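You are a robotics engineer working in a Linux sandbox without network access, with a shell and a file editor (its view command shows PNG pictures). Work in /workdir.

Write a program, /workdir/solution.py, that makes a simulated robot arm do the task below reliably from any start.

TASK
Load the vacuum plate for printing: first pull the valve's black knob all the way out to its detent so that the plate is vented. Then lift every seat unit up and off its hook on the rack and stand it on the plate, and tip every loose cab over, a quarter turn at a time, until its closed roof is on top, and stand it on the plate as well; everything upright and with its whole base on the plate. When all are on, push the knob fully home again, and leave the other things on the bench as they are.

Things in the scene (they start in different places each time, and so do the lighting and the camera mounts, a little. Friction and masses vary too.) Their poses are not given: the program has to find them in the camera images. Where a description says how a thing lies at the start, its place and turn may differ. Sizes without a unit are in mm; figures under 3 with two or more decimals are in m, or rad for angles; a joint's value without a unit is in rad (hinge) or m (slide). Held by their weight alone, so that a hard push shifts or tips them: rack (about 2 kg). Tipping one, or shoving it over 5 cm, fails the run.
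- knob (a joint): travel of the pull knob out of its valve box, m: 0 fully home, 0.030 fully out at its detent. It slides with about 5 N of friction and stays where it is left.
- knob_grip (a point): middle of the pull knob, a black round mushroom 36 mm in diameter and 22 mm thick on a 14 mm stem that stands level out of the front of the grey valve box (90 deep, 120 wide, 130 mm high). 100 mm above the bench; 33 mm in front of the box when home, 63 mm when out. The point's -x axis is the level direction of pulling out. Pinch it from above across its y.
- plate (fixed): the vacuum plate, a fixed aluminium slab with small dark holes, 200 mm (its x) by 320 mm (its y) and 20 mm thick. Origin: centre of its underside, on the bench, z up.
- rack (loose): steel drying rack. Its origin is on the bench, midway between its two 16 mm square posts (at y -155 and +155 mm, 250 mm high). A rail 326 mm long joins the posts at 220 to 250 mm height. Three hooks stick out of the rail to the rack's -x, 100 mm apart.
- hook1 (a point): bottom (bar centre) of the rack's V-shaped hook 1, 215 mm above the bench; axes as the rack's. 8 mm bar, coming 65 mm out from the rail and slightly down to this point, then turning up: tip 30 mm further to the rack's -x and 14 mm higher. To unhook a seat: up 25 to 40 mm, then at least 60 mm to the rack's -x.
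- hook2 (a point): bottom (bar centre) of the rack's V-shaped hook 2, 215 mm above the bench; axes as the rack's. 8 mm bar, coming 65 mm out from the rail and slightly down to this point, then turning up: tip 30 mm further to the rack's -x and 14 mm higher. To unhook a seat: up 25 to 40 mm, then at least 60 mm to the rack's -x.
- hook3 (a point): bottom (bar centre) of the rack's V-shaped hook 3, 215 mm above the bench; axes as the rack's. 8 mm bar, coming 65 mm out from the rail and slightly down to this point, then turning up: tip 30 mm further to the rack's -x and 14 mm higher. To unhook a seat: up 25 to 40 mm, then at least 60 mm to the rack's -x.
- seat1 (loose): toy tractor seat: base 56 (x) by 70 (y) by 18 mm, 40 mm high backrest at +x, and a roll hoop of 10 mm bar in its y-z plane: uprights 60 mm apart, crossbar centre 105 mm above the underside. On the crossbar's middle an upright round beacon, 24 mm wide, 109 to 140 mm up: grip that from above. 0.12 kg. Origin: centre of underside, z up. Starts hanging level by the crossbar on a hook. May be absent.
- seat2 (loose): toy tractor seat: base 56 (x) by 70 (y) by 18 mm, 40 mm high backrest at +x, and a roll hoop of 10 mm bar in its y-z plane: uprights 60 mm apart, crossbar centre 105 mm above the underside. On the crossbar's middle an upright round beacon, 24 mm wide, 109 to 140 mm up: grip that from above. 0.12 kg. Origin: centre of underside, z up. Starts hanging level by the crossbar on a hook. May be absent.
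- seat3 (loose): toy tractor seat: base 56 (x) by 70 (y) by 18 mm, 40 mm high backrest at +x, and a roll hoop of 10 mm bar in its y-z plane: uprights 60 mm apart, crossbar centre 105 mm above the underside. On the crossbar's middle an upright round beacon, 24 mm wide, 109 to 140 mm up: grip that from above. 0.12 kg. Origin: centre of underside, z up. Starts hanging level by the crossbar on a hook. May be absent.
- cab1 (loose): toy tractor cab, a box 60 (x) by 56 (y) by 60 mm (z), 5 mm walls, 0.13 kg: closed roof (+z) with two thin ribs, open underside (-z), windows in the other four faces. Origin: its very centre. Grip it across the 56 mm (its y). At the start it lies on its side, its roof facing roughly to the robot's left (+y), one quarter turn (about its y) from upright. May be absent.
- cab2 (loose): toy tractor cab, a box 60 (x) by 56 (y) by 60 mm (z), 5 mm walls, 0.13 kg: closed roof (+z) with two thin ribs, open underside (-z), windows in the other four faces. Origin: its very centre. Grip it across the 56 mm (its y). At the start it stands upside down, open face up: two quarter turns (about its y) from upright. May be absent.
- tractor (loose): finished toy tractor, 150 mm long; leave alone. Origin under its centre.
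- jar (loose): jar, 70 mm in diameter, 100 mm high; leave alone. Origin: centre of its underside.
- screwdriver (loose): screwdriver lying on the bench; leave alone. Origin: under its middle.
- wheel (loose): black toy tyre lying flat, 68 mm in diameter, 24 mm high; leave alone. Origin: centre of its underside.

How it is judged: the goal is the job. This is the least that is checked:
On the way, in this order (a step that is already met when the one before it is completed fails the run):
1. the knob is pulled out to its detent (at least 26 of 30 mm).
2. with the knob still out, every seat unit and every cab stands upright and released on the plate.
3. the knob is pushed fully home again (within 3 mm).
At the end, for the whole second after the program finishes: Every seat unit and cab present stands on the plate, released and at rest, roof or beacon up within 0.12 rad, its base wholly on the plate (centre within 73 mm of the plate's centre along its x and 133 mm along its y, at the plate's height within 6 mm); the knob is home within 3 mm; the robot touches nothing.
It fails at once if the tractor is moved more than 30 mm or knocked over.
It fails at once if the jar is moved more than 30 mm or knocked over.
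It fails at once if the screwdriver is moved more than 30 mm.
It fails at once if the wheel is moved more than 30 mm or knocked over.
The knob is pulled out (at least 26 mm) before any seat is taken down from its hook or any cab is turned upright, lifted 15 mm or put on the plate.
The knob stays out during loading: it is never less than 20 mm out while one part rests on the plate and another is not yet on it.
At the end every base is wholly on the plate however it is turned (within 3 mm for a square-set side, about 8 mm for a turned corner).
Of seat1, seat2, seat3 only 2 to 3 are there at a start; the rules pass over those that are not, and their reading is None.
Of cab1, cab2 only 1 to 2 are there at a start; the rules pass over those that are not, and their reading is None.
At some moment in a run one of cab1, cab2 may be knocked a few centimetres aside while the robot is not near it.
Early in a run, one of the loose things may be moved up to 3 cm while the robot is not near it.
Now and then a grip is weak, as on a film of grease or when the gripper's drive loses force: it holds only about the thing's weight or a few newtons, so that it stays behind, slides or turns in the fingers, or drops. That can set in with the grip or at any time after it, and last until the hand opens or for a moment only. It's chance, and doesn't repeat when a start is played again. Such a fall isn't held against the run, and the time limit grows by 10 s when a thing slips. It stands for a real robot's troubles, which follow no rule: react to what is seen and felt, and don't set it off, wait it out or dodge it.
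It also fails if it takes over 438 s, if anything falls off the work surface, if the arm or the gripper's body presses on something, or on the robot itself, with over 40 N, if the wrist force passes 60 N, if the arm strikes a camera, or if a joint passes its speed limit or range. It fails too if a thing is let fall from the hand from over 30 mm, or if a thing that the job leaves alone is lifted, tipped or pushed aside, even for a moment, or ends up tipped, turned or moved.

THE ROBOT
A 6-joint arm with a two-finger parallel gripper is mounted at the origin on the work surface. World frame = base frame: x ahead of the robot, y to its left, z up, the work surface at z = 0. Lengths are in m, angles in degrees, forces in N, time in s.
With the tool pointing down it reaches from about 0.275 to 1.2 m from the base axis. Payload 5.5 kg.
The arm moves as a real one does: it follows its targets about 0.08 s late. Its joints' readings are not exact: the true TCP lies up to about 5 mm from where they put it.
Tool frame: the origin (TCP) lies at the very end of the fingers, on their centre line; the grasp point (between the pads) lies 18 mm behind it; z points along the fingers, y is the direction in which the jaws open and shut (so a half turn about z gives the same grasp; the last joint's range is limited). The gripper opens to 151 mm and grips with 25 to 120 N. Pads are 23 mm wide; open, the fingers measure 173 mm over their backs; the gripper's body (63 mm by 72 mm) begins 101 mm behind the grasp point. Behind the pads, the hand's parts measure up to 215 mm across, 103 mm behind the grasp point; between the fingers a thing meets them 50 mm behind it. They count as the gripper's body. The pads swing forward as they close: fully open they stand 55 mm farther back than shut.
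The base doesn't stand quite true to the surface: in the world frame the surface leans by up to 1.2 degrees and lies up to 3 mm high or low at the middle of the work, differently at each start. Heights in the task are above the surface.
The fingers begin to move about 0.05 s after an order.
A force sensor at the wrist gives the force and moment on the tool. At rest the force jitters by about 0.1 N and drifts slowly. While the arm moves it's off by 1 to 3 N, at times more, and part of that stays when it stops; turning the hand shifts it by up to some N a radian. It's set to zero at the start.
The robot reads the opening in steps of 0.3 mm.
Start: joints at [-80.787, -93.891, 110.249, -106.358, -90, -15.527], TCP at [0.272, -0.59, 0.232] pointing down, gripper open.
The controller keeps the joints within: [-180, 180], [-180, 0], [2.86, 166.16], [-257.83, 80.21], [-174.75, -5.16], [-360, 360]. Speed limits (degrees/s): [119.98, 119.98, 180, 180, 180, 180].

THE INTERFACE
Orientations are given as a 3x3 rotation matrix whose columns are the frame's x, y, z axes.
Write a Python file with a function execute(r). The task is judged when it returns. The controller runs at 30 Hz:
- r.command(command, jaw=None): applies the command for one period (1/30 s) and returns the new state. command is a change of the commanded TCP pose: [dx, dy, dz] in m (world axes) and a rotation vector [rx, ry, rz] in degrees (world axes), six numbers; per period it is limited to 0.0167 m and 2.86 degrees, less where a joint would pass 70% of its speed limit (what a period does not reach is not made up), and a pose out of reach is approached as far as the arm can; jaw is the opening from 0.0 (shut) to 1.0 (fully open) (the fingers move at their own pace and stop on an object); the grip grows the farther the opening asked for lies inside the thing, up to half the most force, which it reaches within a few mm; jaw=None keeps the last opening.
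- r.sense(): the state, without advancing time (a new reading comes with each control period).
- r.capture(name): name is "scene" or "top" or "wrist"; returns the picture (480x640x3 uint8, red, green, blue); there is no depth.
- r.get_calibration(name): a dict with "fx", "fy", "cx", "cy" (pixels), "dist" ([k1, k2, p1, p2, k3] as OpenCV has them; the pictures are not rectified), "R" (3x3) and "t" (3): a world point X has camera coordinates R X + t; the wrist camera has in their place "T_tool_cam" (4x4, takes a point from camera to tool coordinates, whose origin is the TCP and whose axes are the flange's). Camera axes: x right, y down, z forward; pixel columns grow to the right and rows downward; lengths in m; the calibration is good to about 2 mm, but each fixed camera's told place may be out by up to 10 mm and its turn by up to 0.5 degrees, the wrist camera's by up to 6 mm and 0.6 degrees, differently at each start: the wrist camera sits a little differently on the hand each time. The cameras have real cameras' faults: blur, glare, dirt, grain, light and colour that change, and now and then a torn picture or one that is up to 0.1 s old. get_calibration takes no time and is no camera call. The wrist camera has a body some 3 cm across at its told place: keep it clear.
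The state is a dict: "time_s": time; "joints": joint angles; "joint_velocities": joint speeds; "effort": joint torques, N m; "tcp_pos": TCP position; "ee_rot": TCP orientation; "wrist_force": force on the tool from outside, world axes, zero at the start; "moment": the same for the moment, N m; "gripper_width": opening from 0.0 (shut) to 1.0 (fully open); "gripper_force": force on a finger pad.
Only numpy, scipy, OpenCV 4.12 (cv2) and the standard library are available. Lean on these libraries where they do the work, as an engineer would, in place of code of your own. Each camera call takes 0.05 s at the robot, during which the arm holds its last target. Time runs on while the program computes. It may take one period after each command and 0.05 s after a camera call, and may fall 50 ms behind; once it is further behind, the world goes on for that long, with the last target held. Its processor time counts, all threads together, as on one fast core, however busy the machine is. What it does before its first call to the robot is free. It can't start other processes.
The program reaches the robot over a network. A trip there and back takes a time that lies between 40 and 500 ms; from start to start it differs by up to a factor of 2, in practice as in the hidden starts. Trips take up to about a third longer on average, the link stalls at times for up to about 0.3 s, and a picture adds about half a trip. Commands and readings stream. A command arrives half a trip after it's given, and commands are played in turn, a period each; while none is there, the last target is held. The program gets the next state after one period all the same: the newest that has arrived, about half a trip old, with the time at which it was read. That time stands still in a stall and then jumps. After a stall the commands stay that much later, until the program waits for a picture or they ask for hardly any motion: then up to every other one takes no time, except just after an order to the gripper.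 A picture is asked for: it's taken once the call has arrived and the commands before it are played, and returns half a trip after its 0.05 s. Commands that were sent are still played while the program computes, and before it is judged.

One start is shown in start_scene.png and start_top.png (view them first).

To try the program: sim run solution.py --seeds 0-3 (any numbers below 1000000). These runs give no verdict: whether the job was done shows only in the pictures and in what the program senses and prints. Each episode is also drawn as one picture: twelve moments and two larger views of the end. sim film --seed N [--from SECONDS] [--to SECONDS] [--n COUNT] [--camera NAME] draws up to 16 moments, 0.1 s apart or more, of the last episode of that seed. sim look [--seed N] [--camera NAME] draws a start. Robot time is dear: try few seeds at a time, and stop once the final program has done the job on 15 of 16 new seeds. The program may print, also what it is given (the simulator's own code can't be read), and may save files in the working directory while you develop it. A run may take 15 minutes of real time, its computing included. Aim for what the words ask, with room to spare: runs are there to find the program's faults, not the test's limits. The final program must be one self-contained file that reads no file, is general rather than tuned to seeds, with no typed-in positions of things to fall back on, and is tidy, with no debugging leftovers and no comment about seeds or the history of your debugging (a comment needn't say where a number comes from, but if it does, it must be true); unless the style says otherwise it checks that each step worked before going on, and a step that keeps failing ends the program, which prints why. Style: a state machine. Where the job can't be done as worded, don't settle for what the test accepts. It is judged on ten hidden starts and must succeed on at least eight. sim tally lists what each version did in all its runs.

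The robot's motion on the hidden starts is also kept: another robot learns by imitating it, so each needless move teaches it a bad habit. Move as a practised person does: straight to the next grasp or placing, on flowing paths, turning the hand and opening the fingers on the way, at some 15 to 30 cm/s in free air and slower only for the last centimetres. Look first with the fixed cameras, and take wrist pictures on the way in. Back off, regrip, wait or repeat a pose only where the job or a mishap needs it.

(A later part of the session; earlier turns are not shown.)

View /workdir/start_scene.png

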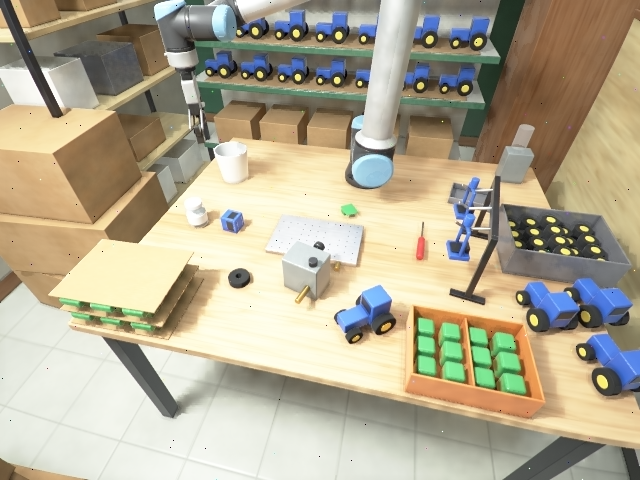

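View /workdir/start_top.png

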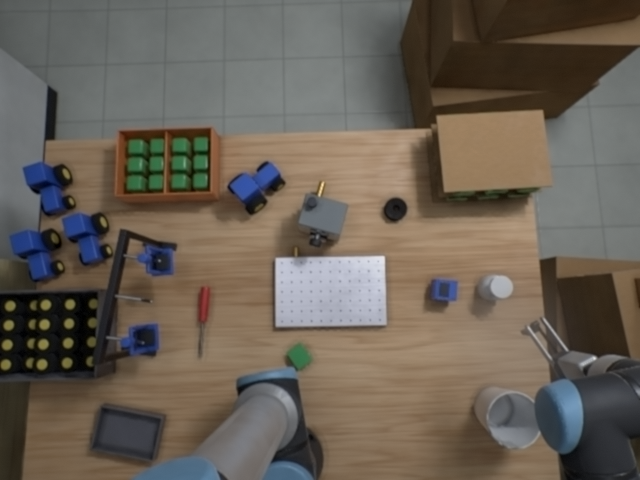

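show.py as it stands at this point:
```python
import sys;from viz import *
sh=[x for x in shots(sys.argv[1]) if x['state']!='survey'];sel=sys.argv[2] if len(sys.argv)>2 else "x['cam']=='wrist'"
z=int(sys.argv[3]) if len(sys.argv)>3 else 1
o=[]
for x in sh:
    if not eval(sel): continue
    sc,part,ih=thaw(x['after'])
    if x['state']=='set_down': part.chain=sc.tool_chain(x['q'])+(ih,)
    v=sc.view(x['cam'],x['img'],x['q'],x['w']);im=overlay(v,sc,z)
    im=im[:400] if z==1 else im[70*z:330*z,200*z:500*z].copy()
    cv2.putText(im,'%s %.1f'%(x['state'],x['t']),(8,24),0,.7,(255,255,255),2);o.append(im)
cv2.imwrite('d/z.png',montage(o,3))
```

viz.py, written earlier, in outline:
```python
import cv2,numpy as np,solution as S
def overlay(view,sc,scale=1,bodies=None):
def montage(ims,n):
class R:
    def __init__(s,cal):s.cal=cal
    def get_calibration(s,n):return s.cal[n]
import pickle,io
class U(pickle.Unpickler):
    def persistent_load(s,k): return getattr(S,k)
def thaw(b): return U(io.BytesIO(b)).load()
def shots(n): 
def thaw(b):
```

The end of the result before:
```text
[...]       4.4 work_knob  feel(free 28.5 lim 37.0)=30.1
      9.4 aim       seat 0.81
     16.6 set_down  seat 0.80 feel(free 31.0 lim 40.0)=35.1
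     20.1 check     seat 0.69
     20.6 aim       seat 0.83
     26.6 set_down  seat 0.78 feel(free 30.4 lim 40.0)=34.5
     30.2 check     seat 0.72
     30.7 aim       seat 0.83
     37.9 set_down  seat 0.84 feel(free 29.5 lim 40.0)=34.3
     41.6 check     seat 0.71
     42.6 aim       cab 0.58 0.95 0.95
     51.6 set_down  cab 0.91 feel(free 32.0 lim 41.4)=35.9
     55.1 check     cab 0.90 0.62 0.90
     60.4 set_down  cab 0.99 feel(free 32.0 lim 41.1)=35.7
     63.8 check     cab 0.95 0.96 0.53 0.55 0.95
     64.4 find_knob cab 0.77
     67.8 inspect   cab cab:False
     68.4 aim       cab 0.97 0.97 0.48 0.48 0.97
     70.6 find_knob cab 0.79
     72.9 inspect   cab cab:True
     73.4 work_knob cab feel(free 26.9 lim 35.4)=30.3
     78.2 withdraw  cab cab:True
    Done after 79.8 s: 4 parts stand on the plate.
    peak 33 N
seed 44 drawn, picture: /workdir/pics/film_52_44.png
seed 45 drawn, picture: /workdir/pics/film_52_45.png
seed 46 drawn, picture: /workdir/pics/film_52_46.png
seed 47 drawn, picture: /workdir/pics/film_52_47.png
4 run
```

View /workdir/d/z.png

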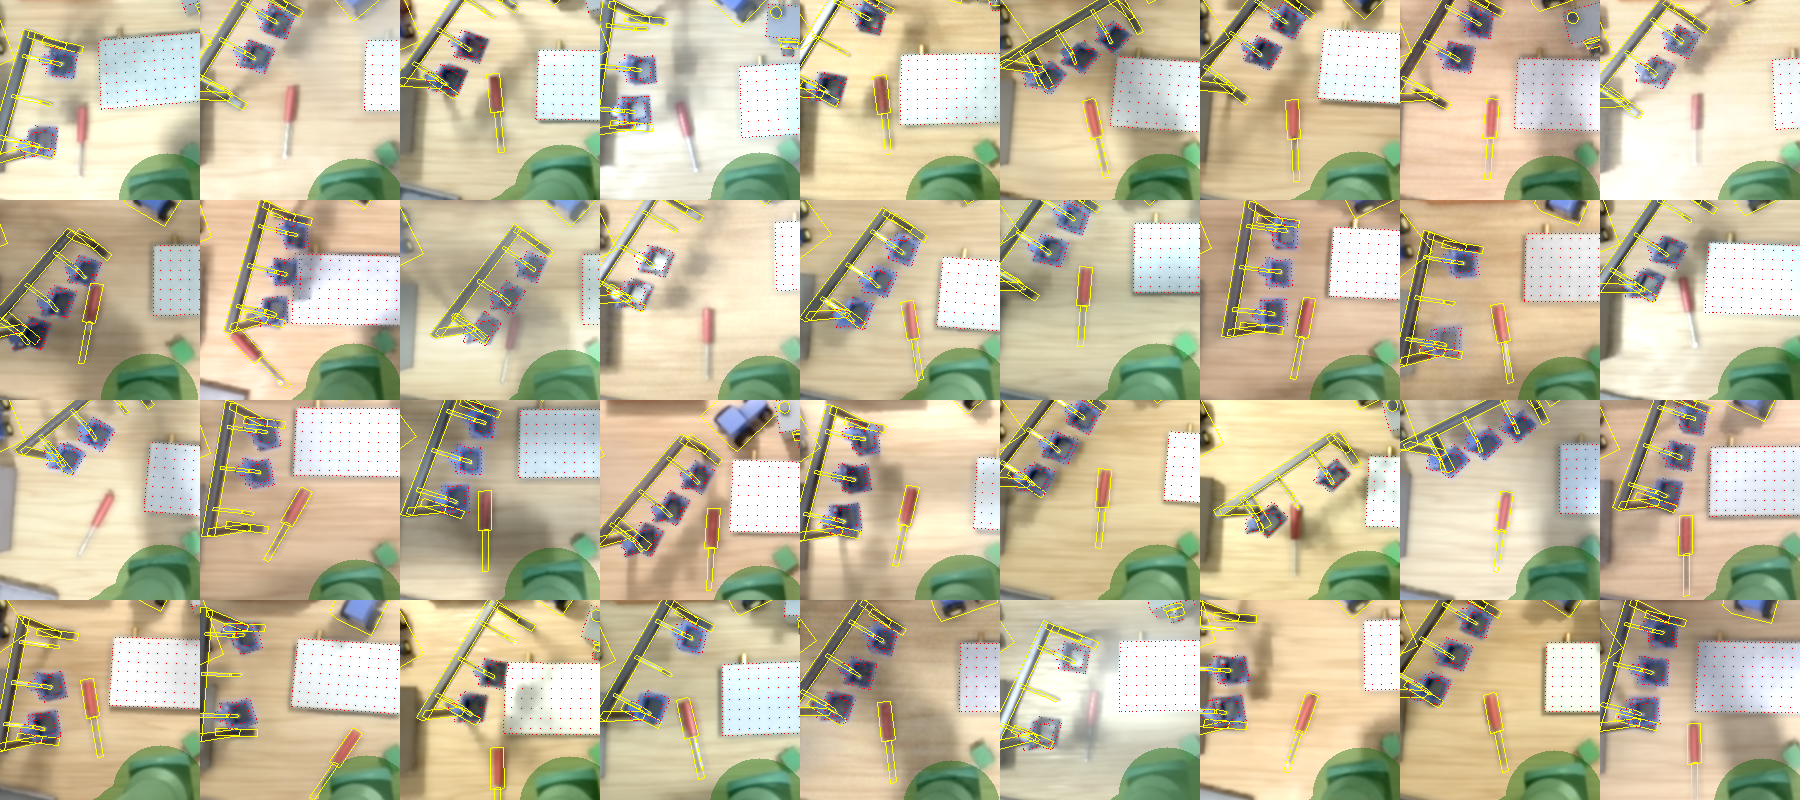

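```bash
cd /workdir && python3 show.py 47d7 "x['t']>29" 1; cp d/z.png d/y.png; python3 show.py 5bab "x['t']>60" 1
```

View /workdir/d/y.png

View /workdir/d/z.png

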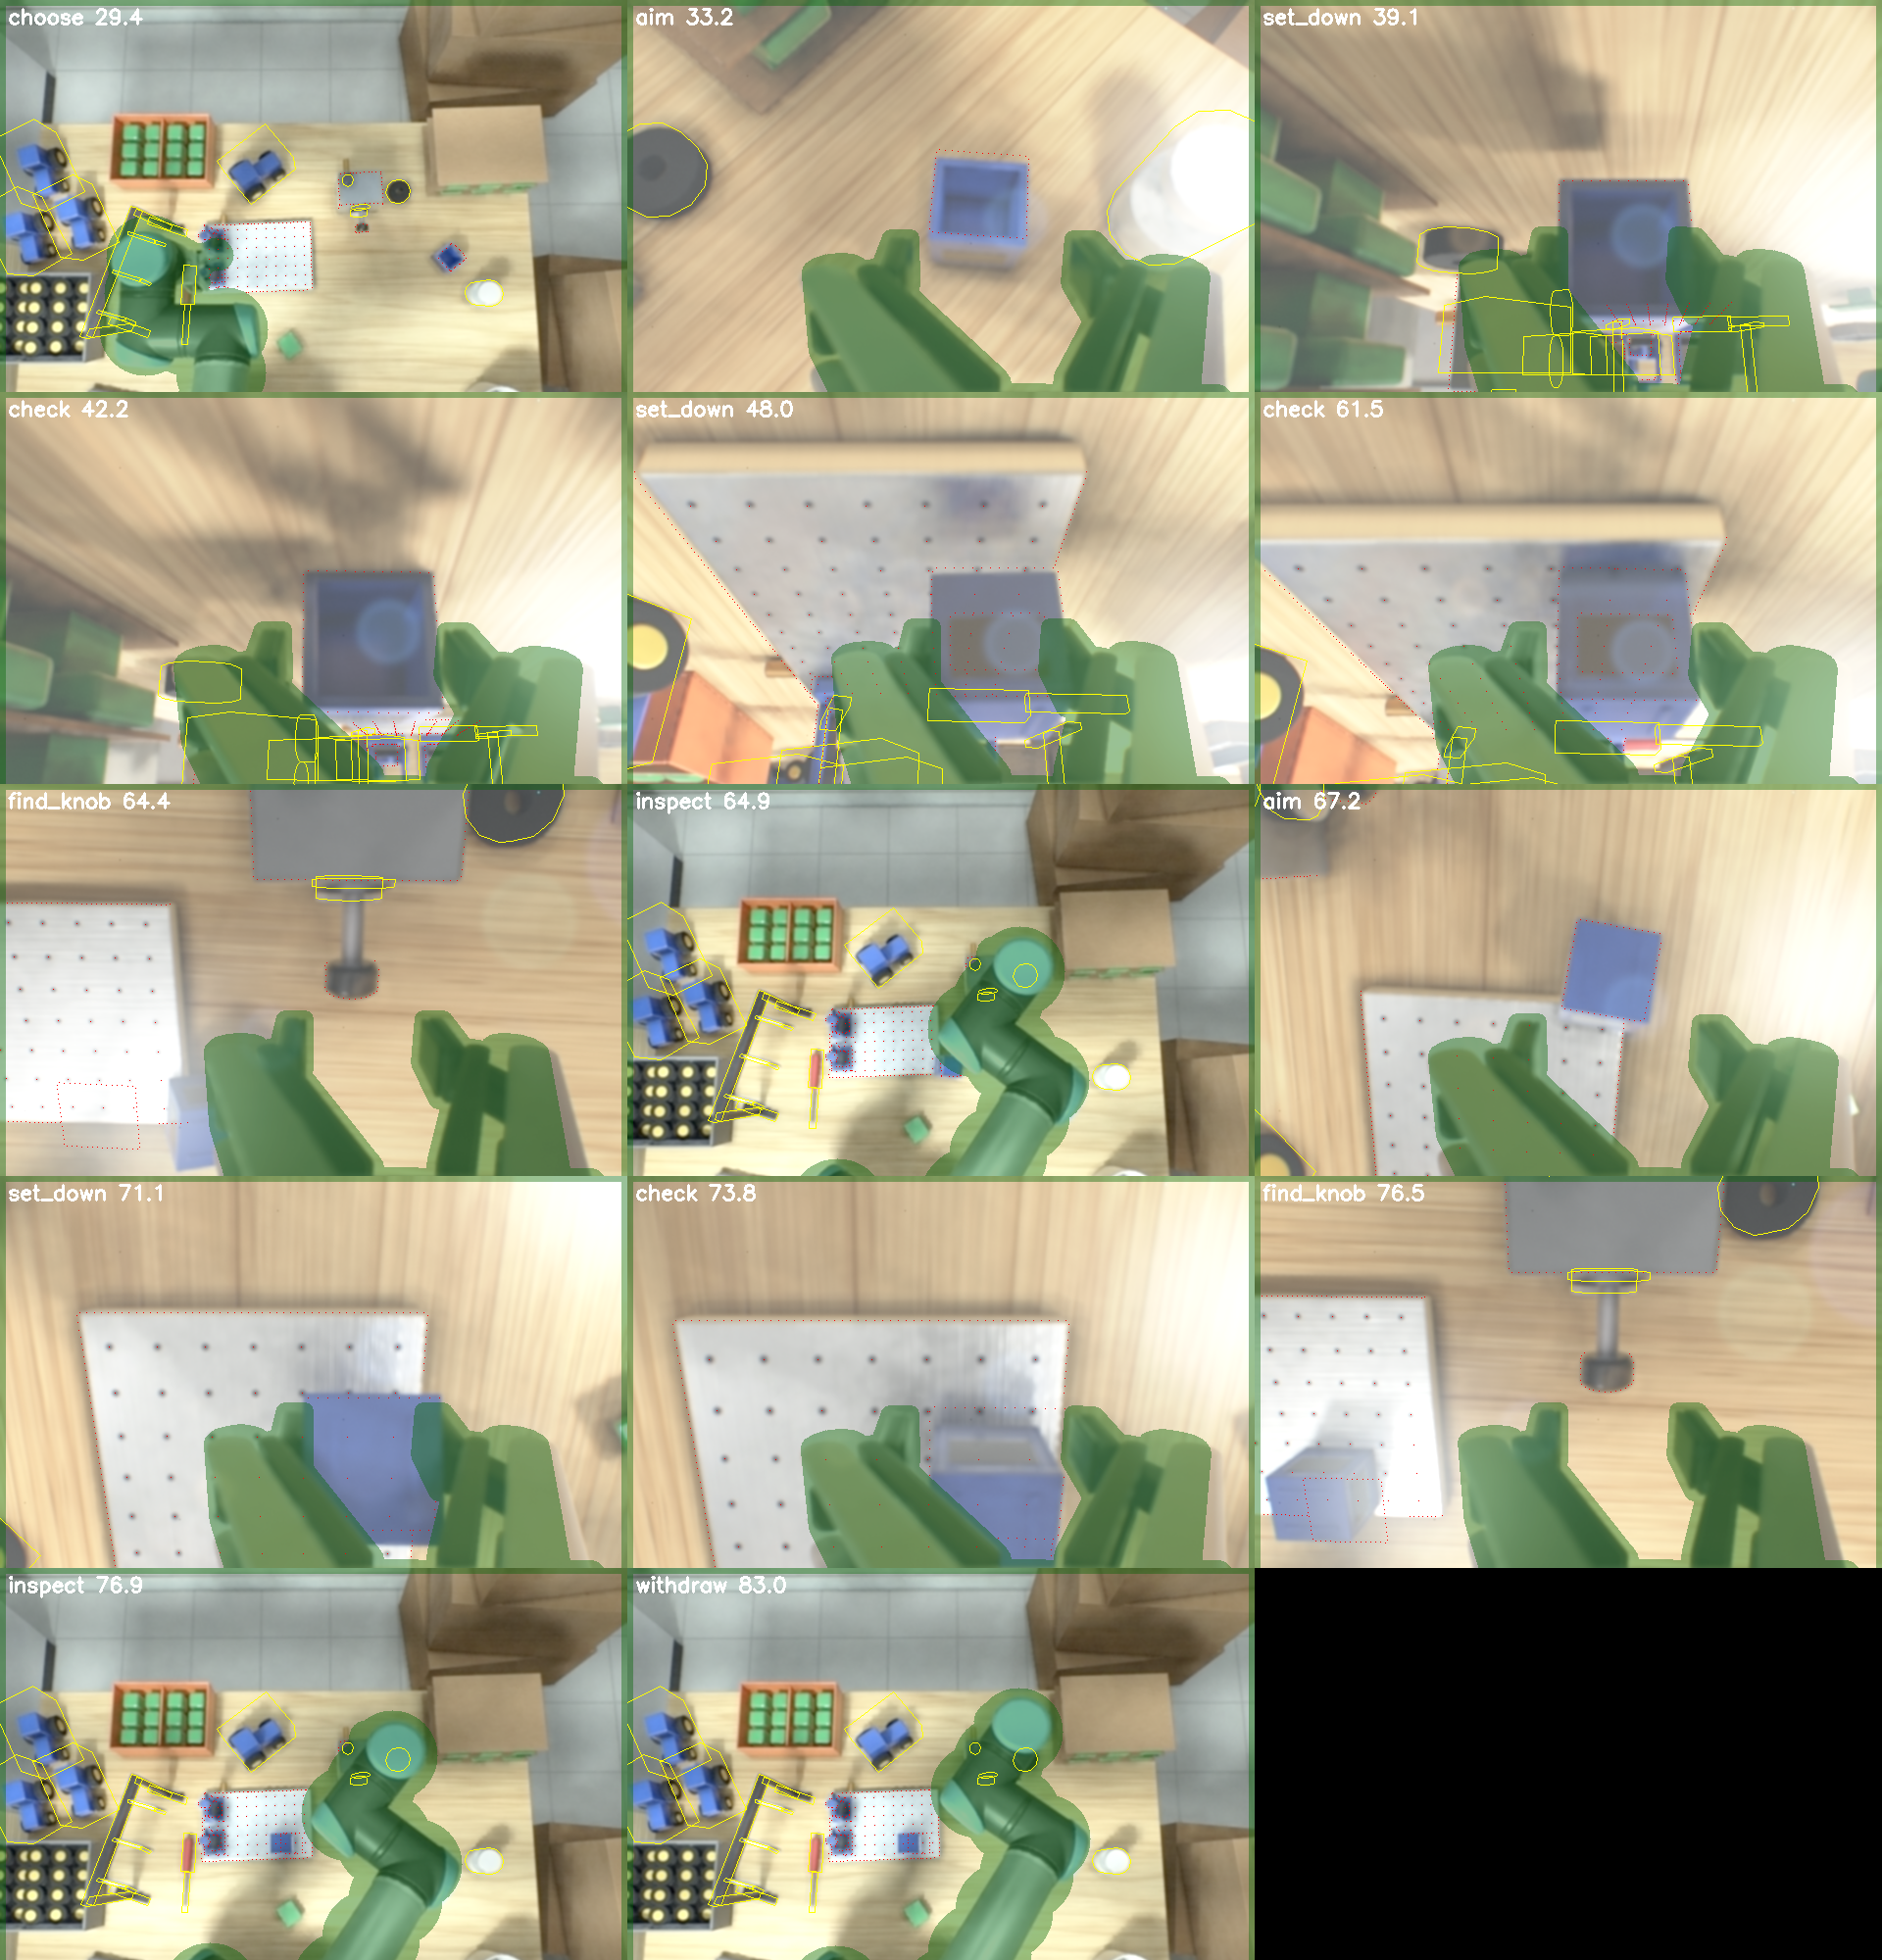

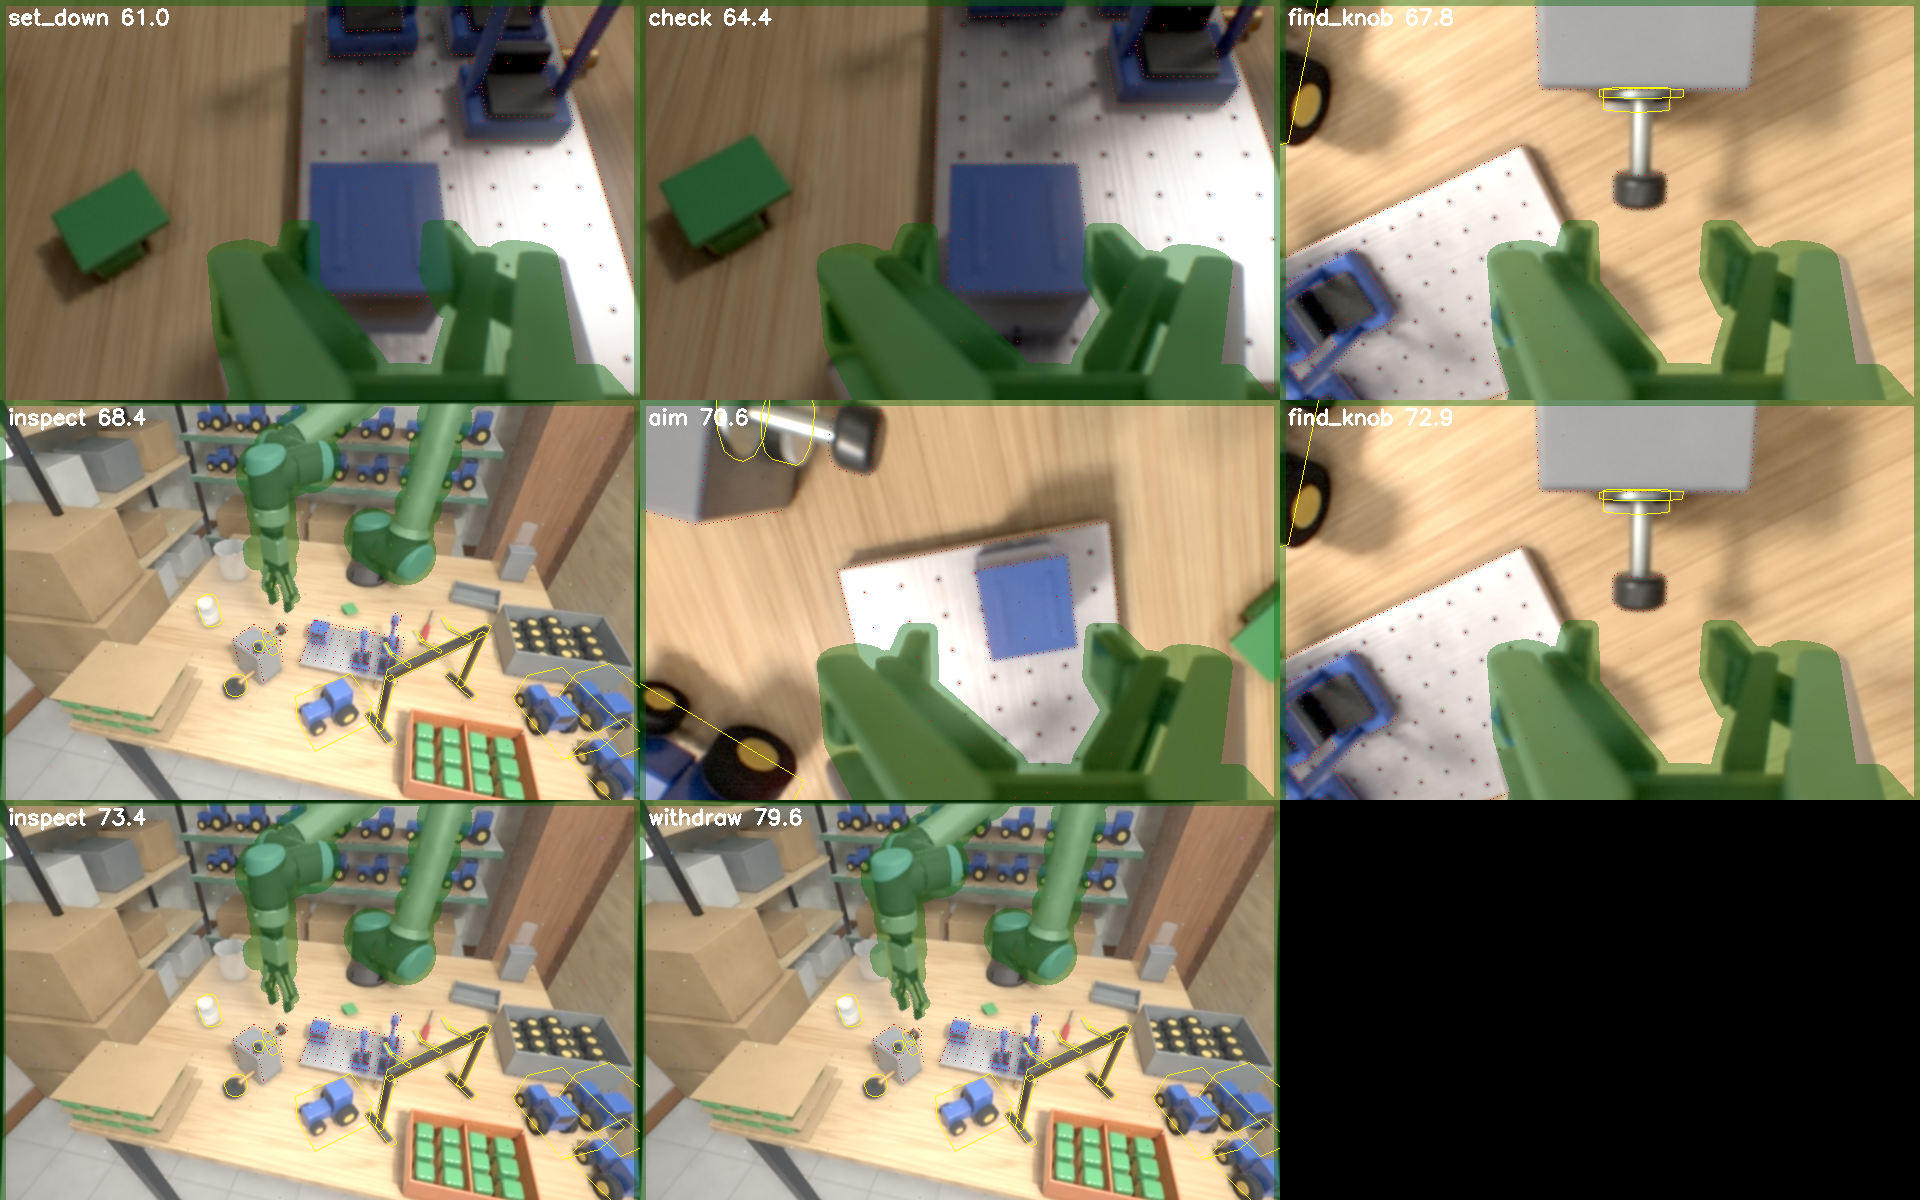

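```bash
cd /workdir && python3 t3.py 47d7 "x['t']>29 and x['state']!='find_knob'"; python3 - <<'E'
from viz import *
np.set_printoptions(precision=2,suppress=True)
x=[x for x in shots('47d7') if 33<x['t']<34][0]
sc,part,ih=thaw(x['before']);v=sc.view('wrist',x['img'],x['q'],x['w'])
h=S.is_hollow
def ih(view,pose):
    r=h(view,pose);print('hollow',r,pose[2,:3],SUP[-1]);return r
S.is_hollow=ih
print(sc.see_ahead(v,part),part.pose)
for x in shots('47d7'):
    if 66<x['t']<75: sc,p,_=thaw(x['after']);print(x['t'],np.linalg.inv(sc.plate.pose)@p.pose,np.degrees(S.hand_coordinates(sc.frames(x['q'])[5])[3:]))
E
```

View /workdir/d/z.png

```text
47d7  33.2 aim       cab  True   [0.43, 0.48, 0.65, 0.99, 0.67] d0.0 up [-0.  0. -1.] 0.28s
47d7  39.1 set_down  cab  (True, np.float64(0.8), 3) [1.0] d34.4 up [-1.    0.    0.06] 0.04s
47d7  42.2 check     cab  True   [0.6, 0.6, 0.74, 0.69] d0.0 up [-1. -0. -0.] 0.16s
47d7  48.0 set_down  cab  (False, np.float64(-0.0), 0) [0.61, 0.23] d33.9 up [0. 0. 1.] 0.16s
47d7  61.5 check     cab  True   [0.47, 0.36, 0.47] d0.0 up [ 0. -0.  1.] 0.21s
47d7  67.2 aim       cab  True   [0.78, 0.78, 0.42, 0.42, 0.79] d0.0 up [ 0. -0.  1.] 0.25s
47d7  71.1 set_down  cab  (True, np.float64(-7.3), 11) [0.87] d46.8 up [0.2  0.01 0.98] 0.04s
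47d7  73.8 check     cab  True   [0.33, 0.23, 0.17, 0.34] d0.0 up [ 0. -0.  1.] 0.19s
hollow False [-0.  0. -1.] 0.43
hollow True [-0.  0.  1.] 0.48
hollow True [-0.  0. -1.] 0.65
hollow True [0. 0. 1.] 0.99
True [[-0.79 -0.61 -0.    0.53]
 [-0.61  0.79  0.   -0.49]
 [-0.    0.   -1.    0.03]
 [ 0.    0.    0.    1.  ]]
67.1917 [[ 0.11 -0.99 -0.   -0.08]
 [ 0.99  0.11 -0.   -0.19]
 [ 0.   -0.    1.    0.03]
 [ 0.    0.    0.    1.  ]] [-85.05  -0.03  -0.02]
71.125 [[ 0.01 -1.   -0.   -0.06]
 [ 1.    0.01  0.   -0.11]
 [ 0.   -0.    1.    0.05]
 [ 0.    0.    0.    1.  ]] [-88.02  -0.02  -0.02]
73.7583 [[ 0.01 -1.   -0.   -0.06]
 [ 1.    0.01  0.   -0.1 ]
 [ 0.   -0.    1.    0.05]
 [ 0.    0.    0.    1.  ]] [-88.03  -0.04   0.  ]
```

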